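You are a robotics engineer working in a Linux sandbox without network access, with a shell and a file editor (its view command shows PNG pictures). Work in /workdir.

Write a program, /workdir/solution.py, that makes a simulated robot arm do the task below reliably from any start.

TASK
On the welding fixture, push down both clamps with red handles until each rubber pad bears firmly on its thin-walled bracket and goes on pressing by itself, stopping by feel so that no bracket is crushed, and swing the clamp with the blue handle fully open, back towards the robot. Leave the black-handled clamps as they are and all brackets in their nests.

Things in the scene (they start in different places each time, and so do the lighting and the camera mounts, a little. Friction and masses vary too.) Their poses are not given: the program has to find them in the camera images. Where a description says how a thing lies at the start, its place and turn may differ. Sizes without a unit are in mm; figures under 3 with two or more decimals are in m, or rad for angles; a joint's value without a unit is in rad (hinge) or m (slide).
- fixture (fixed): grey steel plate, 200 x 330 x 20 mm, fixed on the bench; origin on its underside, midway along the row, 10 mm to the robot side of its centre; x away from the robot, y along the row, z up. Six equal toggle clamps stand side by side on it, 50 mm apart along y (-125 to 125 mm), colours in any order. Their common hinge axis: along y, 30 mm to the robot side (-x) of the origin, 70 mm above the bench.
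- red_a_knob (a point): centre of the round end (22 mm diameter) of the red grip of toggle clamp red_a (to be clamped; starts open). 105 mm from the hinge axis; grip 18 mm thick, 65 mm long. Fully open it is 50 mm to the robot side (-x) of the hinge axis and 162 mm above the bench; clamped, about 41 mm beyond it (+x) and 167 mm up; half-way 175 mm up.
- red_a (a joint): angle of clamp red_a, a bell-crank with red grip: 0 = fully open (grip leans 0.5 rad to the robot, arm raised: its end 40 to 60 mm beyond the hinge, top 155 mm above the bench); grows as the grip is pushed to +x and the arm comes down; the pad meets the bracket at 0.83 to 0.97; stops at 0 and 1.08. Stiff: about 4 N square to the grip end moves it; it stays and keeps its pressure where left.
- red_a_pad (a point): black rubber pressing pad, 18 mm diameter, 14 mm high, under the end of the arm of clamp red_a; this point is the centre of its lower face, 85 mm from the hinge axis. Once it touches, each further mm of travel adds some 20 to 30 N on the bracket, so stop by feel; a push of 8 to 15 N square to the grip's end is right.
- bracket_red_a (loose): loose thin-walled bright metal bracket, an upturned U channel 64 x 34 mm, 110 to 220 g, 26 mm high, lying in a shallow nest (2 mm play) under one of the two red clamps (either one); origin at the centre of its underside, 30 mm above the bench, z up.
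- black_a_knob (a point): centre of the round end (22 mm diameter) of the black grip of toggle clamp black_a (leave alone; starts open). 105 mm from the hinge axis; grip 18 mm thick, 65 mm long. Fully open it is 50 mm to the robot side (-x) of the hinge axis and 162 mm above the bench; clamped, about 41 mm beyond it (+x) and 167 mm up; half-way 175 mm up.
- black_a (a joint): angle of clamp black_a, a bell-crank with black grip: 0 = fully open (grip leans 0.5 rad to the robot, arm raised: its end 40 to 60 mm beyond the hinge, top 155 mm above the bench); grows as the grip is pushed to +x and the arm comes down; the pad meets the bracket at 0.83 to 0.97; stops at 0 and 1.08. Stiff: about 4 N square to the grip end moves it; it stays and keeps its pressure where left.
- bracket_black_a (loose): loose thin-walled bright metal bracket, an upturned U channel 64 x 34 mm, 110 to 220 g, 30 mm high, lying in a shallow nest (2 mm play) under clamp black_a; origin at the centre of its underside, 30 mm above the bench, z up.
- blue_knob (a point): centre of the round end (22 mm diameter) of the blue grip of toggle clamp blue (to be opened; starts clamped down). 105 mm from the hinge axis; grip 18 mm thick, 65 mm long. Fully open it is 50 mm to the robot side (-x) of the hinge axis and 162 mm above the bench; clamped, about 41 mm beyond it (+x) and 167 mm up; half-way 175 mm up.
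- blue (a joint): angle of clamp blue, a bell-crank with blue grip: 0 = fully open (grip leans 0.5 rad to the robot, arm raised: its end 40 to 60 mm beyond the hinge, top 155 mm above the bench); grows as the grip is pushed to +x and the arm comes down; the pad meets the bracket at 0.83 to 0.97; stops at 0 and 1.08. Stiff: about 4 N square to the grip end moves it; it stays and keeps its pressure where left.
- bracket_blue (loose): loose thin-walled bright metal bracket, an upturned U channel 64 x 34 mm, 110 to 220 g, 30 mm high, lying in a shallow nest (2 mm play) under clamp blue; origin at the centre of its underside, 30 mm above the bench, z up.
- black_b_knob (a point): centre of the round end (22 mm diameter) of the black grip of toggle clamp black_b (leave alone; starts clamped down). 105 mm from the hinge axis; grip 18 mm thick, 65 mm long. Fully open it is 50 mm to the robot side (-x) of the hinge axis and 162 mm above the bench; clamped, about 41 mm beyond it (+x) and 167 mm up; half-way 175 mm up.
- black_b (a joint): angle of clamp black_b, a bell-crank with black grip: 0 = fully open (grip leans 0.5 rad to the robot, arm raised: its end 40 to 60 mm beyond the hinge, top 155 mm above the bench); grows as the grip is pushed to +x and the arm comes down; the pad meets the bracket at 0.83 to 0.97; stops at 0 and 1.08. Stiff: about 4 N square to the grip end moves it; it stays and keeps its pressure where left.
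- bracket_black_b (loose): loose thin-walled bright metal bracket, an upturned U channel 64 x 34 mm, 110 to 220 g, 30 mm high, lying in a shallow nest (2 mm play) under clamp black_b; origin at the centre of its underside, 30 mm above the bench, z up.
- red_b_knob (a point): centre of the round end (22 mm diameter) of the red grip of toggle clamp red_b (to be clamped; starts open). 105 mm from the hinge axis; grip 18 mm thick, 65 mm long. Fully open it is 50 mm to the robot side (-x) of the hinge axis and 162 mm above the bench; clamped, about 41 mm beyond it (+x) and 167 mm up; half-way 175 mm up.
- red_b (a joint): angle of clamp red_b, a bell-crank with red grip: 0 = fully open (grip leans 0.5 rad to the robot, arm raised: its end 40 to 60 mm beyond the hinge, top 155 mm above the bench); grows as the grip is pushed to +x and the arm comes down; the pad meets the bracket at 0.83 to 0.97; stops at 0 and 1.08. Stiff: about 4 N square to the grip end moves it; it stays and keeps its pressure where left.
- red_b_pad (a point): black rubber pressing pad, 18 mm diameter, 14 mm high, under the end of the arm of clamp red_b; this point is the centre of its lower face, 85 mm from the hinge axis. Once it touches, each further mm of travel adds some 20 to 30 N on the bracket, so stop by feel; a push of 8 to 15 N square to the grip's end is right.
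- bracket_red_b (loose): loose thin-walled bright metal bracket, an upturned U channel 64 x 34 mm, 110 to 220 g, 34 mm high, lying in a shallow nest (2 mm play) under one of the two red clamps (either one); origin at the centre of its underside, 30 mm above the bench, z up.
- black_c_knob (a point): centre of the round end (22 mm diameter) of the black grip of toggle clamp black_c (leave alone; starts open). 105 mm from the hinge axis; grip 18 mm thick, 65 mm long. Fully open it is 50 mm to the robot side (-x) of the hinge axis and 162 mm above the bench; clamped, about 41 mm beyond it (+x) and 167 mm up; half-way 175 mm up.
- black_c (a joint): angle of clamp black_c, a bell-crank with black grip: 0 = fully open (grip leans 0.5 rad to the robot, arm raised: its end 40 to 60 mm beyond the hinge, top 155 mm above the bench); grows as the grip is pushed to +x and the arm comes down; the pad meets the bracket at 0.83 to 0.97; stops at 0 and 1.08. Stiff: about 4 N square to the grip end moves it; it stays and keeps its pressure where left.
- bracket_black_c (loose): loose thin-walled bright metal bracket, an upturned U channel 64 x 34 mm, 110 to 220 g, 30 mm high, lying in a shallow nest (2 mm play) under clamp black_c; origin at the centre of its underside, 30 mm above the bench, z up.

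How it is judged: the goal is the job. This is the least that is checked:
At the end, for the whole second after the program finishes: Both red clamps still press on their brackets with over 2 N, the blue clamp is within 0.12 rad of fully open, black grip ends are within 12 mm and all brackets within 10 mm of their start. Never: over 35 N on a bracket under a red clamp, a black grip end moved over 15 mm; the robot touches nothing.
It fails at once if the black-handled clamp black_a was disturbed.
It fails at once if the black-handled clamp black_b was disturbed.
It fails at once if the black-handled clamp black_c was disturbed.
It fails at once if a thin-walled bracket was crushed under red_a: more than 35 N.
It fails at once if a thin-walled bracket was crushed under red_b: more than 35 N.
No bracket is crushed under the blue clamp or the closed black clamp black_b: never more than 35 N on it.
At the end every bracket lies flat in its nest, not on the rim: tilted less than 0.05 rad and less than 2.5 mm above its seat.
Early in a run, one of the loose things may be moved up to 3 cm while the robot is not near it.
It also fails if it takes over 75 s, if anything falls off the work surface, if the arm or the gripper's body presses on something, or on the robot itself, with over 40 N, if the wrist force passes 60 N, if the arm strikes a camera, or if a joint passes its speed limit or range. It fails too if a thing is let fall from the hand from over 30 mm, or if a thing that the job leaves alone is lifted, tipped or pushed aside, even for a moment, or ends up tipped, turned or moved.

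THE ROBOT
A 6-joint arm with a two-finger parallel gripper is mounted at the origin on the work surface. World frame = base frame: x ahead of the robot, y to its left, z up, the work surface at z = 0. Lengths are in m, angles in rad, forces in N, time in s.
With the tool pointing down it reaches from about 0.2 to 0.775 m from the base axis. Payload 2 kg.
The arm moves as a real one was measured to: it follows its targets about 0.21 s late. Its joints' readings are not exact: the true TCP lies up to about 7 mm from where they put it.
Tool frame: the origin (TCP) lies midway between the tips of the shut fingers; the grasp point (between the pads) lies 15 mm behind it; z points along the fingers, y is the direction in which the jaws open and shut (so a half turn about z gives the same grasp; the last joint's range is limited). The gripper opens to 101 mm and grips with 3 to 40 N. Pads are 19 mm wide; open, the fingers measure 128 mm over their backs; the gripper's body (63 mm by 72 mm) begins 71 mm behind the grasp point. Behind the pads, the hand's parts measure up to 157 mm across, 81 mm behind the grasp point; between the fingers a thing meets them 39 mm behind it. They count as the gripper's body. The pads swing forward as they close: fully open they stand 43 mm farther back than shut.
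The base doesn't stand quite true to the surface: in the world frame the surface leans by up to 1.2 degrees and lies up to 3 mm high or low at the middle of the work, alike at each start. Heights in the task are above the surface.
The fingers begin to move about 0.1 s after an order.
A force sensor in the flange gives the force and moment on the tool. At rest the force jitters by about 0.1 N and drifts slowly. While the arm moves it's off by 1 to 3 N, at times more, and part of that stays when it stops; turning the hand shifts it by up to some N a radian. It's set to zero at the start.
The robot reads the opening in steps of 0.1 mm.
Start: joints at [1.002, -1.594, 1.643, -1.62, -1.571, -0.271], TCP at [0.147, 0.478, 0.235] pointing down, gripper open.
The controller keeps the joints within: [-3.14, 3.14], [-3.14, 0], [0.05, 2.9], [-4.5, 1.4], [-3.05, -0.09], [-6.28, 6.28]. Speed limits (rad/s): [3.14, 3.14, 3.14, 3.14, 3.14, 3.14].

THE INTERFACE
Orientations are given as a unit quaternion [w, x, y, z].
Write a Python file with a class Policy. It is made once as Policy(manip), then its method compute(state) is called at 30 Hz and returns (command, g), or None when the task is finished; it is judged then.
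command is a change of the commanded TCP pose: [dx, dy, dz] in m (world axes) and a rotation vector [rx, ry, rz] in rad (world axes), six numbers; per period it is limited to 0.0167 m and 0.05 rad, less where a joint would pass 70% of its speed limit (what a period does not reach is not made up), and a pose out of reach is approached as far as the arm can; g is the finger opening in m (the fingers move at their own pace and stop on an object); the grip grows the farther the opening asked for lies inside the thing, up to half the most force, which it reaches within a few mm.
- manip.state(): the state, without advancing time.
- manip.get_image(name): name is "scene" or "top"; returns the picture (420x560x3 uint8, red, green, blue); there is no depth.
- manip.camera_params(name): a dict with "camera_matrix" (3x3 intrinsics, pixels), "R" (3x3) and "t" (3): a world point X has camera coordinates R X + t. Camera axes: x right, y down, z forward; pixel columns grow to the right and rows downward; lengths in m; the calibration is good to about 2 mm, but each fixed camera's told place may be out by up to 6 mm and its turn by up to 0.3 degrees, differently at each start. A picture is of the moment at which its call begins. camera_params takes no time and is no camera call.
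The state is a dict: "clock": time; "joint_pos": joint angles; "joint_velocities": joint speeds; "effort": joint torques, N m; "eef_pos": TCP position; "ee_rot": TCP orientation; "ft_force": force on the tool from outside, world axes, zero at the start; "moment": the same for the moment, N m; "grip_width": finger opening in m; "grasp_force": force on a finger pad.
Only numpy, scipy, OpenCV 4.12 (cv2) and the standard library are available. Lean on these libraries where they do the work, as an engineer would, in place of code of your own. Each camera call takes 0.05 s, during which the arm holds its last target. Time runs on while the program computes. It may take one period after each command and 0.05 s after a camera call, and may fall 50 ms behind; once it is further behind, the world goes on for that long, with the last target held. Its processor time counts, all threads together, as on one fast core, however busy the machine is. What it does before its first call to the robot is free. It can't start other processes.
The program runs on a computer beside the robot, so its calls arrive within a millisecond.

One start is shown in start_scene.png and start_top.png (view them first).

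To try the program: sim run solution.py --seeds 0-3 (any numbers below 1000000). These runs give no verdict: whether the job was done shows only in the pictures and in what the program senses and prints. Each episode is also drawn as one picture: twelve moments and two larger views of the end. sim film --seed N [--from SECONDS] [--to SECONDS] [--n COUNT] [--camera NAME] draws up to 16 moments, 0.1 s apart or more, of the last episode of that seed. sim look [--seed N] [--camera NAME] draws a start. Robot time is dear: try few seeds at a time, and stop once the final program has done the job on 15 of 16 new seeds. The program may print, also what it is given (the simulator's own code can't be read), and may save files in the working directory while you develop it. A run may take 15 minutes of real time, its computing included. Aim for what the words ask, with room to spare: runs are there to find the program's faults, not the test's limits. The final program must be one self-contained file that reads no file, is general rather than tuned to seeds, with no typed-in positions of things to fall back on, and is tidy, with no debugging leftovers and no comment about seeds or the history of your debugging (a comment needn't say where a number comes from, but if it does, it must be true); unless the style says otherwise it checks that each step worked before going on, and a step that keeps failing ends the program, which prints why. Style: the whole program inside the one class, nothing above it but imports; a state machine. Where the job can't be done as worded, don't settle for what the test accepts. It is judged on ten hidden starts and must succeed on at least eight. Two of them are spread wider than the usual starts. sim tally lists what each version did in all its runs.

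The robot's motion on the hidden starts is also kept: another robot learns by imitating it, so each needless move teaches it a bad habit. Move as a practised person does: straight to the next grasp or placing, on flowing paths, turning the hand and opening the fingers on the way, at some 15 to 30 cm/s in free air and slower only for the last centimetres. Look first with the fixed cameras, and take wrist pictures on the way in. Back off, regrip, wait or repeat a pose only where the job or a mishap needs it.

View /workdir/start_scene.png

View /workdir/start_top.png

```bash
cd /workdir; ls -la; sim --help; sim run --help; sim look --help; sim film --help; python3 -c "import cv2,scipy,numpy;print(cv2.__version__,scipy.__version__,numpy.__version__)"; nproc
```

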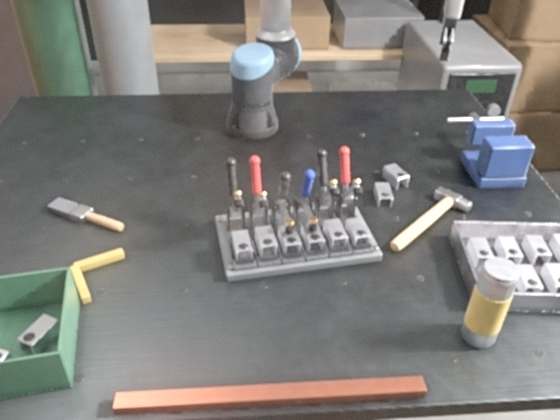

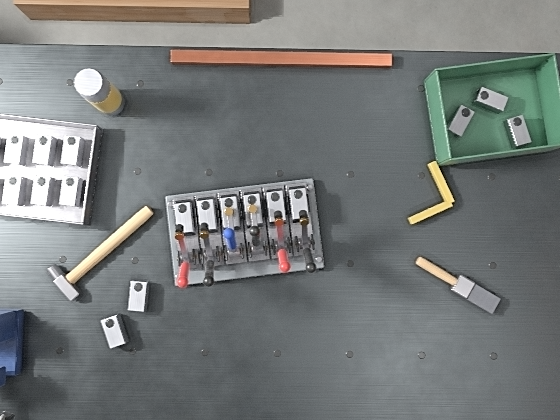

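```text
total 632
drwxr-xr-x  3 agent agent   4096 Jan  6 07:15 .
drwxr-xr-x 23 root  root    4096 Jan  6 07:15 ..
drwxr-xr-x  2 agent agent   4096 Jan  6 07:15 pics
-rw-r--r--  1 agent agent 312143 Jan  1  1970 start_scene.png
-rw-r--r--  1 agent agent 318086 Jan  1  1970 start_top.png
usage: sim [-h] {run,look,film,tally} ...

positional arguments:
  {run,look,film,tally}

options:
  -h, --help            show this help message and exit
usage: sim run [-h] [--seeds SEEDS] [--film] program

positional arguments:
  program

options:
  -h, --help     show this help message and exit
  --seeds SEEDS
  --film
usage: sim look [-h] [--seed SEED] [--camera CAMERA]

options:
  -h, --help       show this help message and exit
  --seed SEED
  --camera CAMERA
usage: sim film [-h] [--seed SEED] [--from START] [--to STOP] [--n N]
                [--camera CAMERA]

options:
  -h, --help       show this help message and exit
  --seed SEED
  --from START
  --to STOP
  --n N
  --camera CAMERA
4.12.0 1.16.1 2.3.5
4
```

```bash
cd /workdir; mkdir -p data; cat > probe.py <<'E'
import numpy as np, cv2, pickle, glob
class Policy:
    def __init__(s, m):
        s.m=m
    def compute(s, st):
        d={n:(s.m.get_image(n), s.m.camera_params(n)) for n in("scene","top")}
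        d['st']=st
        k=len(glob.glob('/workdir/data/s*.pkl'))
        pickle.dump(d,open('/workdir/data/s%02d.pkl'%k,'wb'))
        if k==0:
            print(st); print(d['scene'][1],d['top'][1])
        return None
E
sim run probe.py --seeds 0-11; ls data pics
```

```text
seed 0: ran (1.4 s)
  peaks (forces smoothed over 0.04 s; joint_speed as a share of its limit): {'wrist_N': 0.03, 'joint_speed': 0.0}
seed 1: ran (1.4 s)
  peaks (forces smoothed over 0.04 s; joint_speed as a share of its limit): {'wrist_N': 0.03, 'joint_speed': 0.0}
seed 2: ran (1.4 s)
  peaks (forces smoothed over 0.04 s; joint_speed as a share of its limit): {'wrist_N': 0.03, 'joint_speed': 0.0}
seed 3: ran (1.4 s)
  peaks (forces smoothed over 0.04 s; joint_speed as a share of its limit): {'wrist_N': 0.03, 'joint_speed': 0.0}
  printed:
    {'clock': 0.0, 'joint_pos': array([ 1.0017  , -1.5939  ,  1.6434  , -1.6203  , -1.570788, -0.271296]), 'joint_velocities': array([ 7.36267649e-06,  5.00381114e-04,  5.52444052e-05,  8.87196828e-05,
            5.72132832e-04, -5.03540535e-04]), 'effort': array([ 1.25531809e-01, -2.15610258e+01, -2.25078694e+01, -2.39040377e+00,
           -1.07098573e-02, -8.60132081e-04]), 'eef_pos': array([0.14669336, 0.47799108, 0.23499387]), 'ee_rot': array([-4.54474873e-06,  8.04182214e-01,  5.94382846e-01,  2.28574267e-07]), 'ft_force': array([0., 0., 0.]), 'moment': array([-0.01003597,  0.00157191,  0.00765067]), 'grasp_force': 0.0, 'grip_width': 0.100837}
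    {'camera_matrix': array([[541.04310419,   0.        , 278.56472518],
           [  0.        , 541.04310419, 211.19291359],
           [  0.        ,   0.        ,   1.        ]]), 'R': array([[ 0.08543834,  0.99634109,  0.00217286],
           [ 0.60255074, -0.04993291, -0.79651699],
           [-0.79349411,  0.06936235, -0.60461224]]), 't': array([-0.05712172, -0.26801908,  1.62882333])} {'camera_matrix': array([[565.26651167,   0.        , 272.29853865],
           [  0.        , 565.26651167, 204.5229074 ],
           [  0.        ,   0.        ,   1.        ]]), 'R': array([[ 0.02346468, -0.99957982, -0.01701759],
           [-0.9983754 , -0.02254553, -0.05232829],
           [ 0.05192264,  0.01821781, -0.99848493]]), 't': array([0.02030444, 0.5682158 , 1.25534315])}
seed 4: ran (1.4 s)
  peaks (forces smoothed over 0.04 s; joint_speed as a share of its limit): {'wrist_N': 0.03, 'joint_speed': 0.0}
seed 5: ran (1.4 s)
  peaks (forces smoothed over 0.04 s; joint_speed as a share of its limit): {'wrist_N': 0.03, 'joint_speed': 0.0}
seed 6: ran (1.45 s, 0.05 s of it while the program computed)
  peaks (forces smoothed over 0.04 s; joint_speed as a share of its limit): {'wrist_N': 0.03, 'joint_speed': 0.0}
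seed 7: ran (1.4 s)
  peaks (forces smoothed over 0.04 s; joint_speed as a share of its limit): {'wrist_N': 0.03, 'joint_speed': 0.0}
seed 8: ran (1.4 s)
  peaks (forces smoothed over 0.04 s; joint_speed as a share of its limit): {'wrist_N': 0.03, 'joint_speed': 0.0}
seed 9: ran (1.4 s)
  peaks (forces smoothed over 0.04 s; joint_speed as a share of its limit): {'wrist_N': 0.03, 'joint_speed': 0.0}
seed 10: ran (1.4 s)
  peaks (forces smoothed over 0.04 s; joint_speed as a share of its limit): {'wrist_N': 0.03, 'joint_speed': 0.0}
seed 11: ran (1.4 s)
  peaks (forces smoothed over 0.04 s; joint_speed as a share of its limit): {'wrist_N': 0.03, 'joint_speed': 0.0}
12 run
data:
s00.pkl
s01.pkl
s02.pkl
s03.pkl
s04.pkl
s05.pkl
s06.pkl
s07.pkl
s08.pkl
s09.pkl
s10.pkl
s11.pkl

pics:
```

```bash
cd /workdir; cat > mont.py <<'E'
import pickle,glob,cv2,numpy as np
D=[pickle.load(open(f,'rb')) for f in sorted(glob.glob('data/s*.pkl'))]
for n in('top','scene'):
    im=[d[n][0][...,::-1] for d in D]
    cv2.imwrite(f'm_{n}.png',np.vstack([np.hstack(im[i*3:i*3+3]) for i in range(4)]))
for d in D: print([(-d[n][1]['R'].T@d[n][1]['t']).round(3) for n in('top','scene')], d['st']['eef_pos'].round(3))
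a=cv2.imread('start_top.png')[165:305,150:340];b=cv2.imread('start_scene.png')[140:285,200:390]
cv2.imwrite('z.png',np.vstack([cv2.resize(x,None,fx=6,fy=6,interpolation=cv2.INTER_CUBIC) for x in(a,b)]))
E
python3 mont.py
```

View /workdir/m_top.png

View /workdir/m_scene.png

View /workdir/z.png

```text
[array([0.502, 0.01 , 1.284]), array([ 1.459, -0.069,  0.771])] [0.147 0.478 0.235]
[array([ 0.495, -0.   ,  1.256]), array([ 1.44 , -0.06 ,  0.784])] [0.147 0.478 0.235]
[array([0.477, 0.01 , 1.277]), array([ 1.443, -0.081,  0.746])] [0.147 0.478 0.235]
[array([0.489, 0.027, 1.283]), array([ 1.46 , -0.054,  0.77 ])] [0.147 0.478 0.235]
[array([0.487, 0.022, 1.268]), array([ 1.447, -0.072,  0.77 ])] [0.147 0.478 0.235]
[array([ 0.514, -0.004,  1.271]), array([ 1.442, -0.066,  0.777])] [0.147 0.478 0.235]
[array([ 0.478, -0.003,  1.28 ]), array([ 1.456, -0.044,  0.771])] [0.147 0.478 0.235]
[array([4.740e-01, 1.000e-03, 1.261e+00]), array([ 1.435, -0.077,  0.745])] [0.147 0.478 0.235]
[array([0.509, 0.019, 1.273]), array([ 1.474, -0.061,  0.745])] [0.147 0.478 0.235]
[array([0.484, 0.002, 1.288]), array([ 1.435, -0.044,  0.77 ])] [0.147 0.478 0.235]
[array([0.488, 0.009, 1.282]), array([ 1.448, -0.053,  0.757])] [0.147 0.478 0.235]
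[array([0.514, 0.   , 1.288]), array([ 1.443, -0.055,  0.769])] [0.147 0.478 0.235]
```

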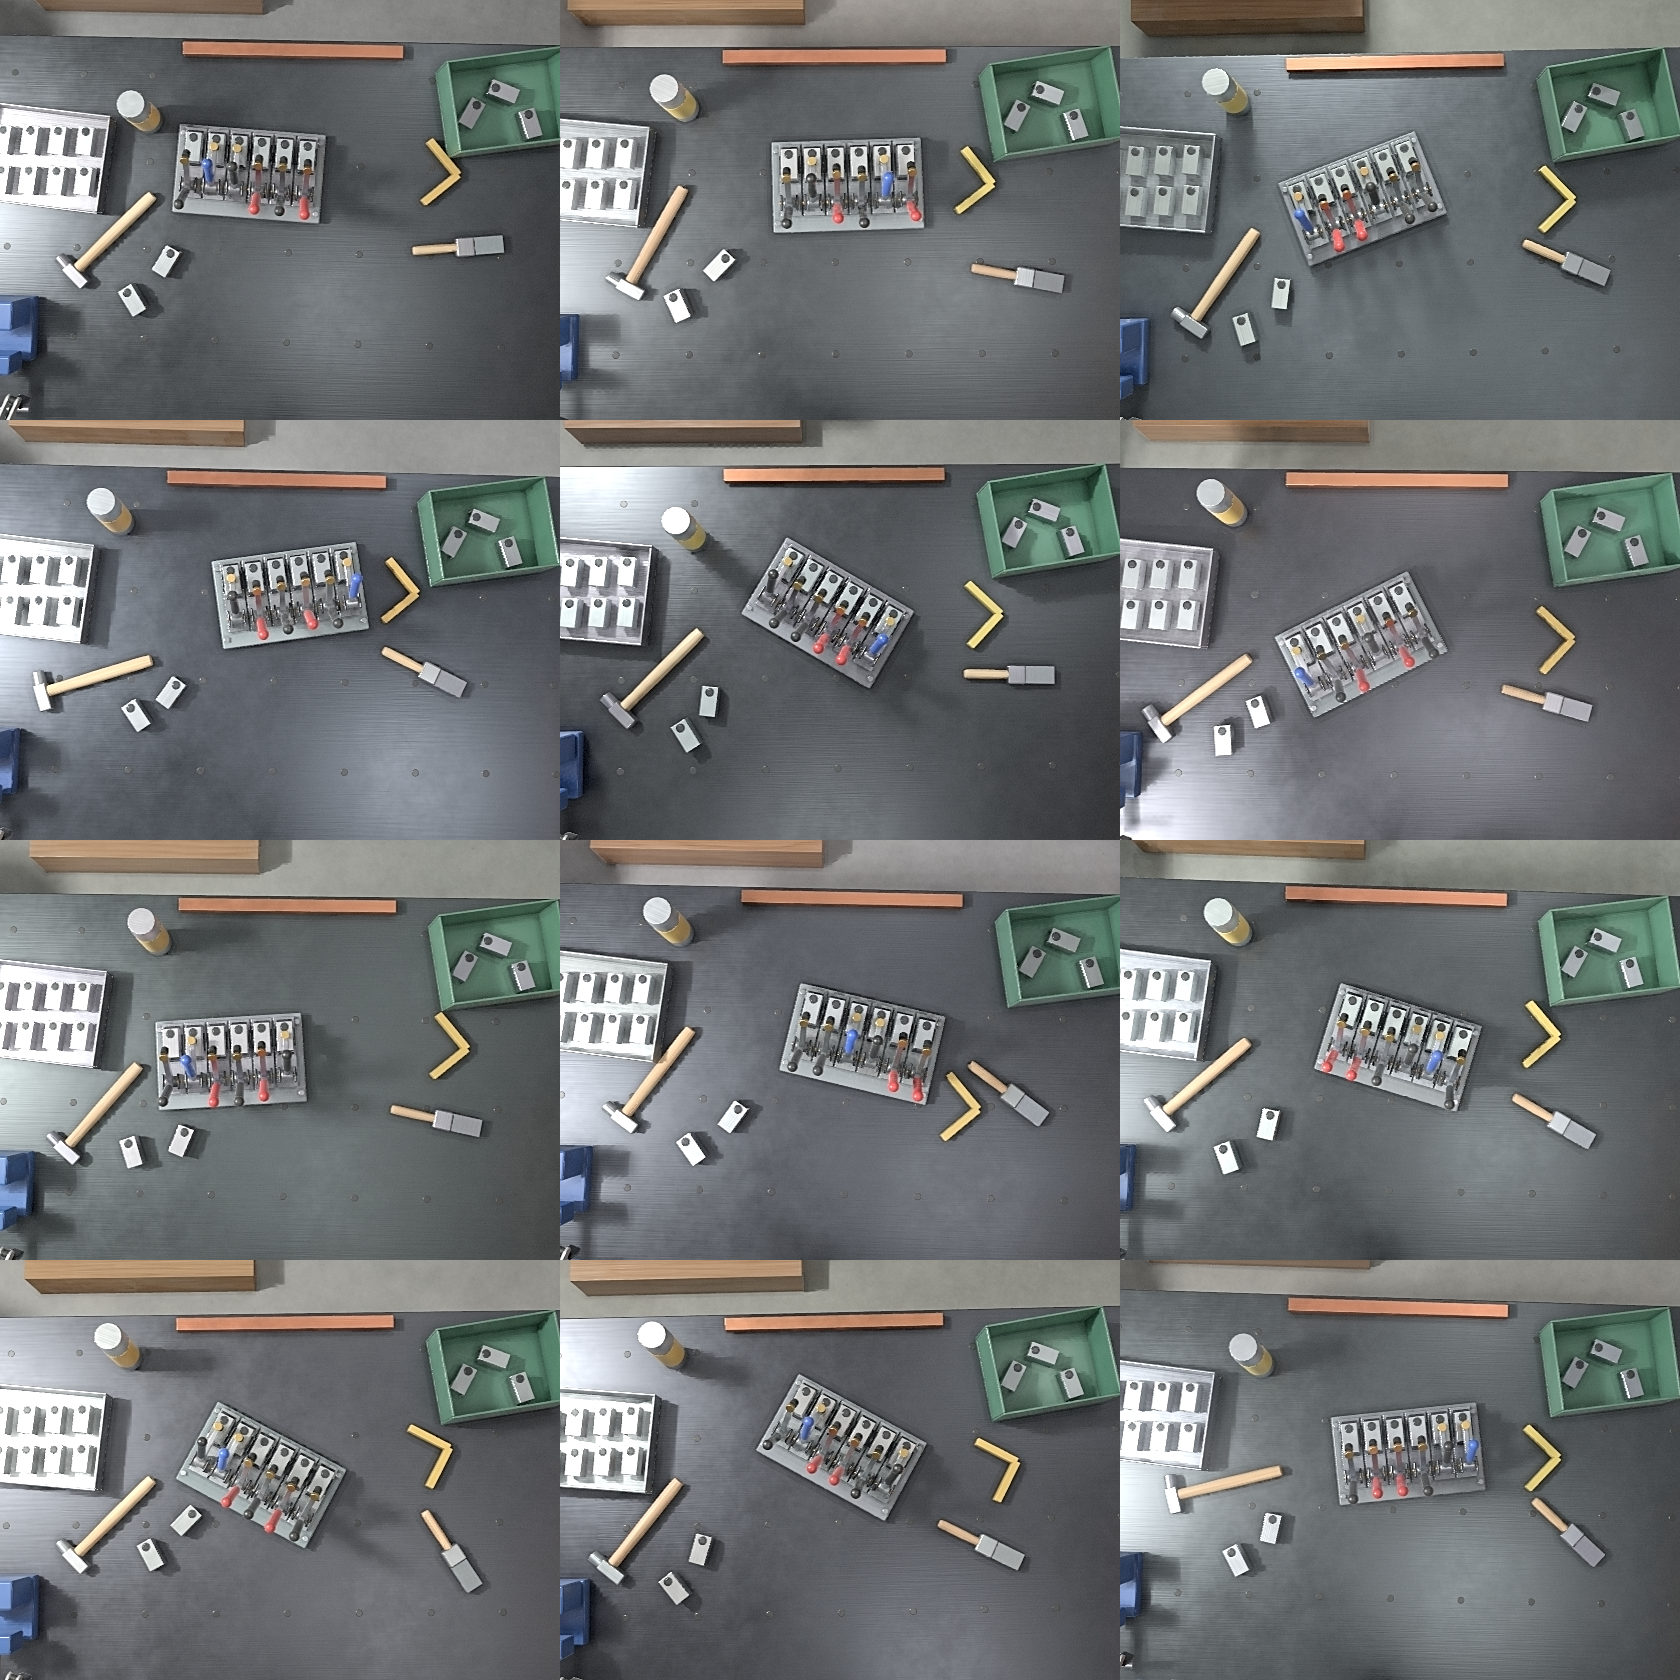

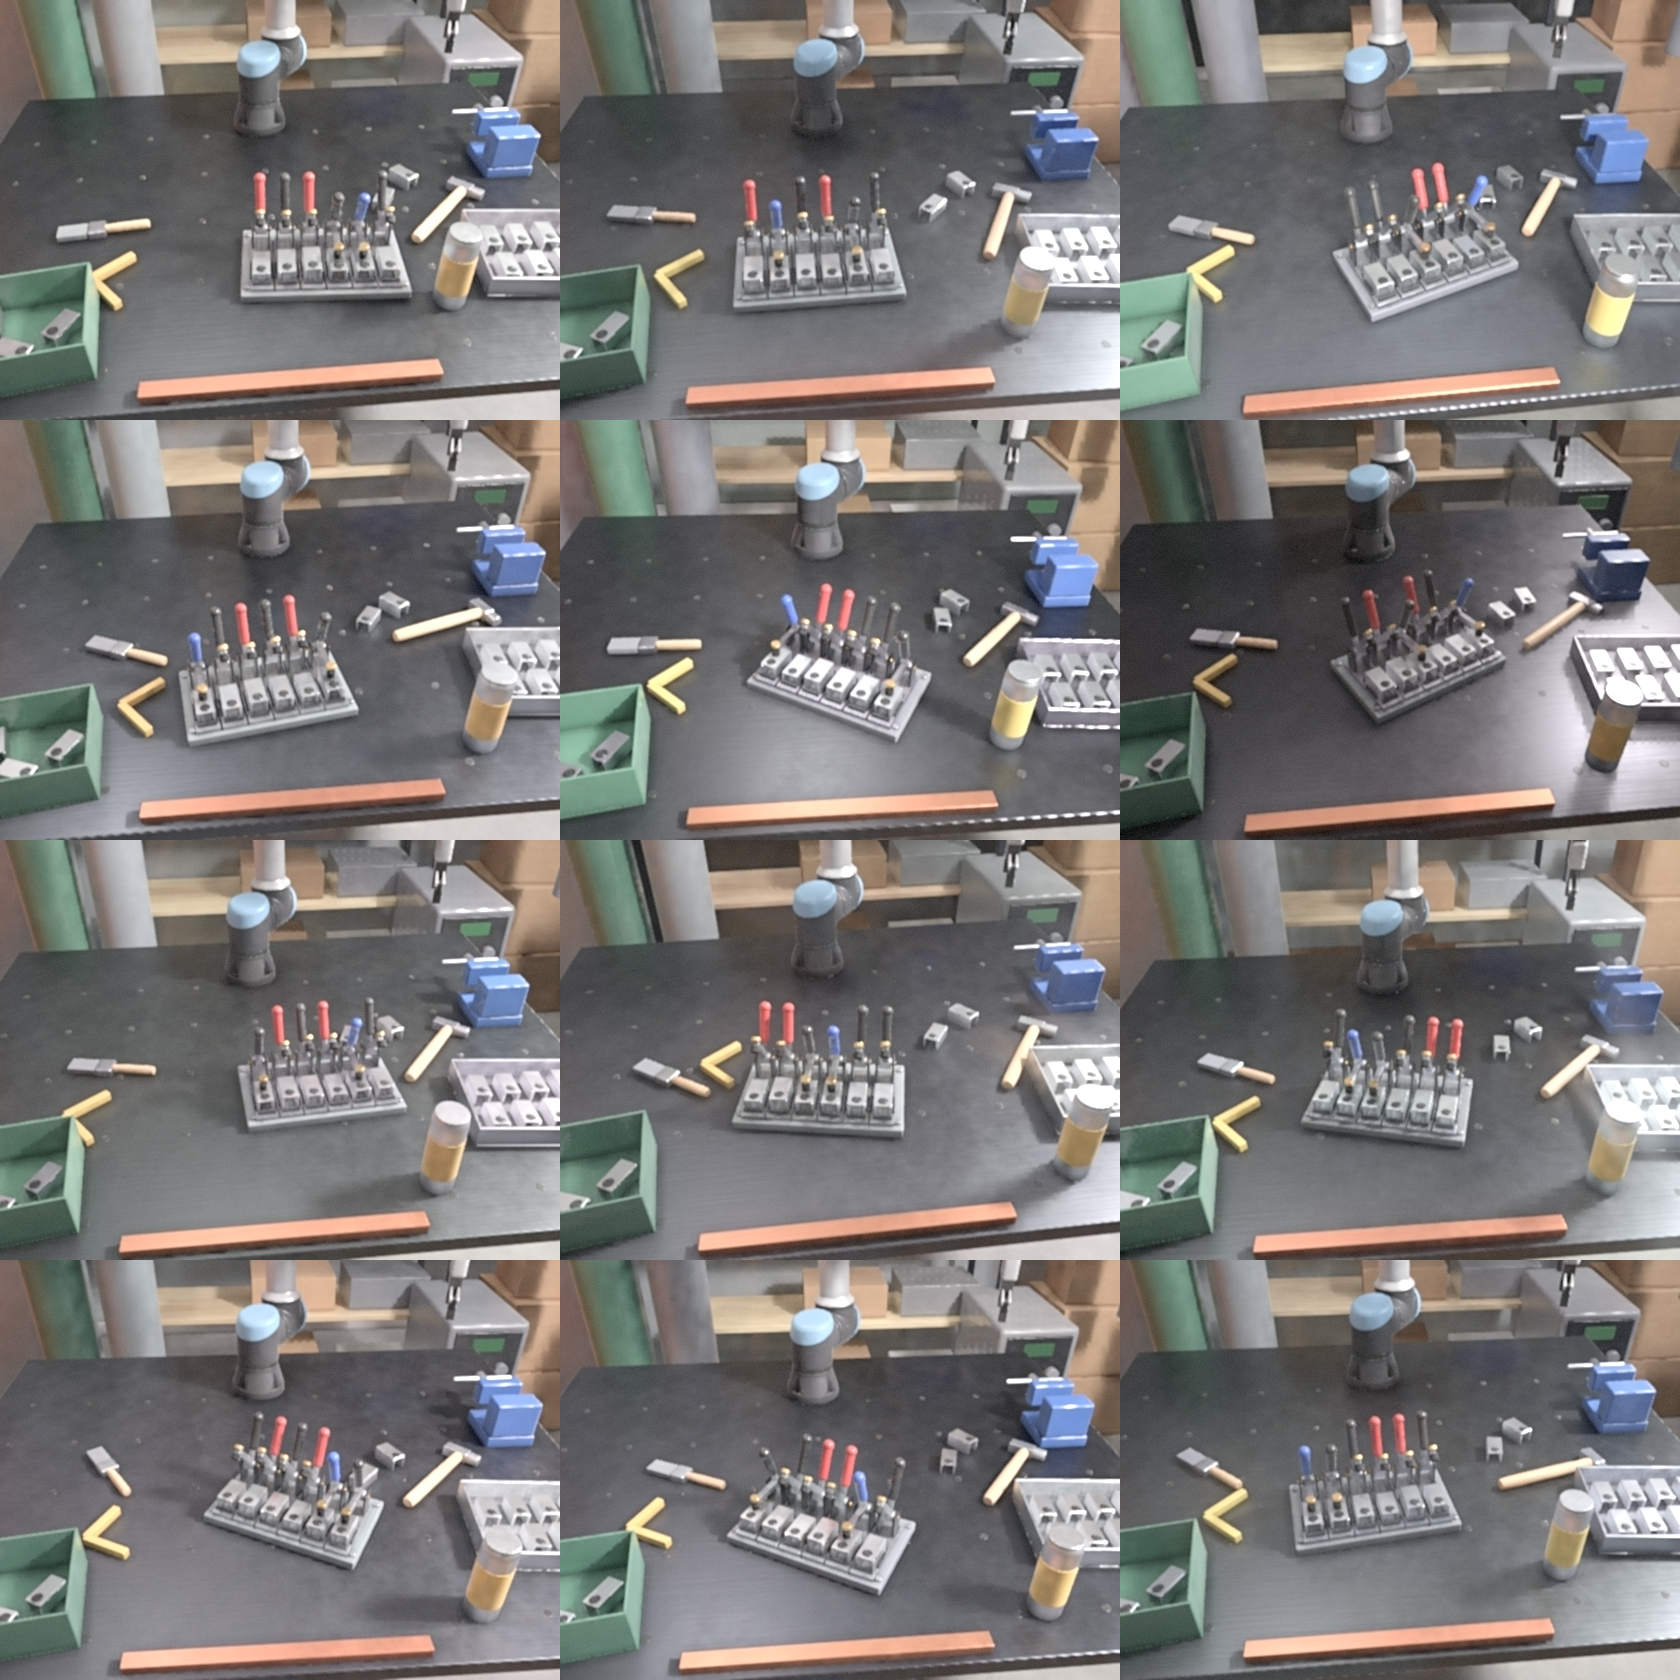

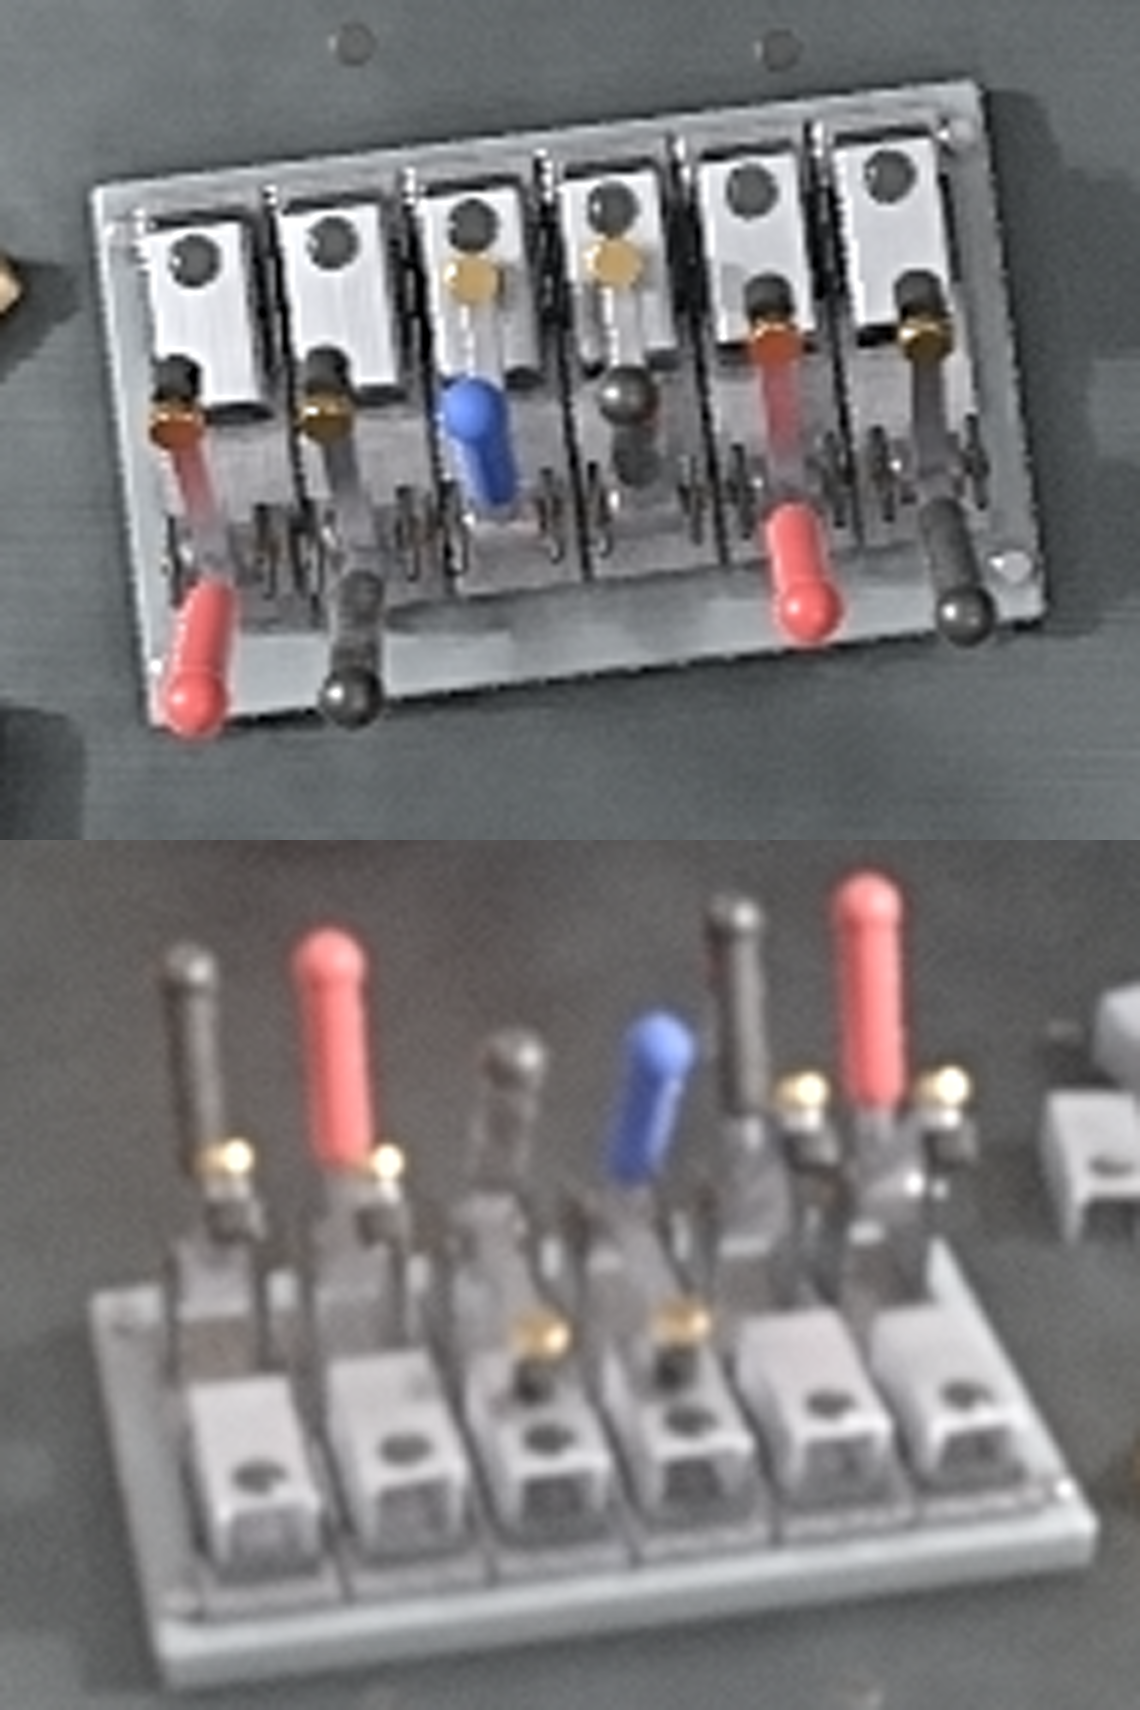

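```bash
cd /workdir; cat > col.py <<'E'
import pickle,glob,cv2,numpy as np
D=[pickle.load(open(f,'rb')) for f in sorted(glob.glob('data/s*.pkl'))]
rows=[]
for n in('top','scene'):
  ims=[]
  for d in D:
    im=d[n][0]; f=im.astype(np.float32); r,g,b=f[...,0],f[...,1],f[...,2]
    red=(r-np.maximum(g,b)-1.5*np.maximum(g-b,0))/(r+20)
    blue=(b-np.maximum(r,g))/(b+20)
    v=np.dstack([np.clip(blue*500,0,255),(np.maximum(red,blue)>.2)*90,np.clip(red*500,0,255)]).astype(np.uint8)
    v=v[110:310,140:400] if n=='top' else v[140:270,170:430]
    ims.append(cv2.resize(v,None,fx=1.8,fy=1.8,interpolation=cv2.INTER_NEAREST))
  rows+= [np.hstack(ims[i*4:i*4+4]) for i in range(3)]
cv2.imwrite('z.png',np.vstack(rows))
E
python3 col.py
```

View /workdir/z.png

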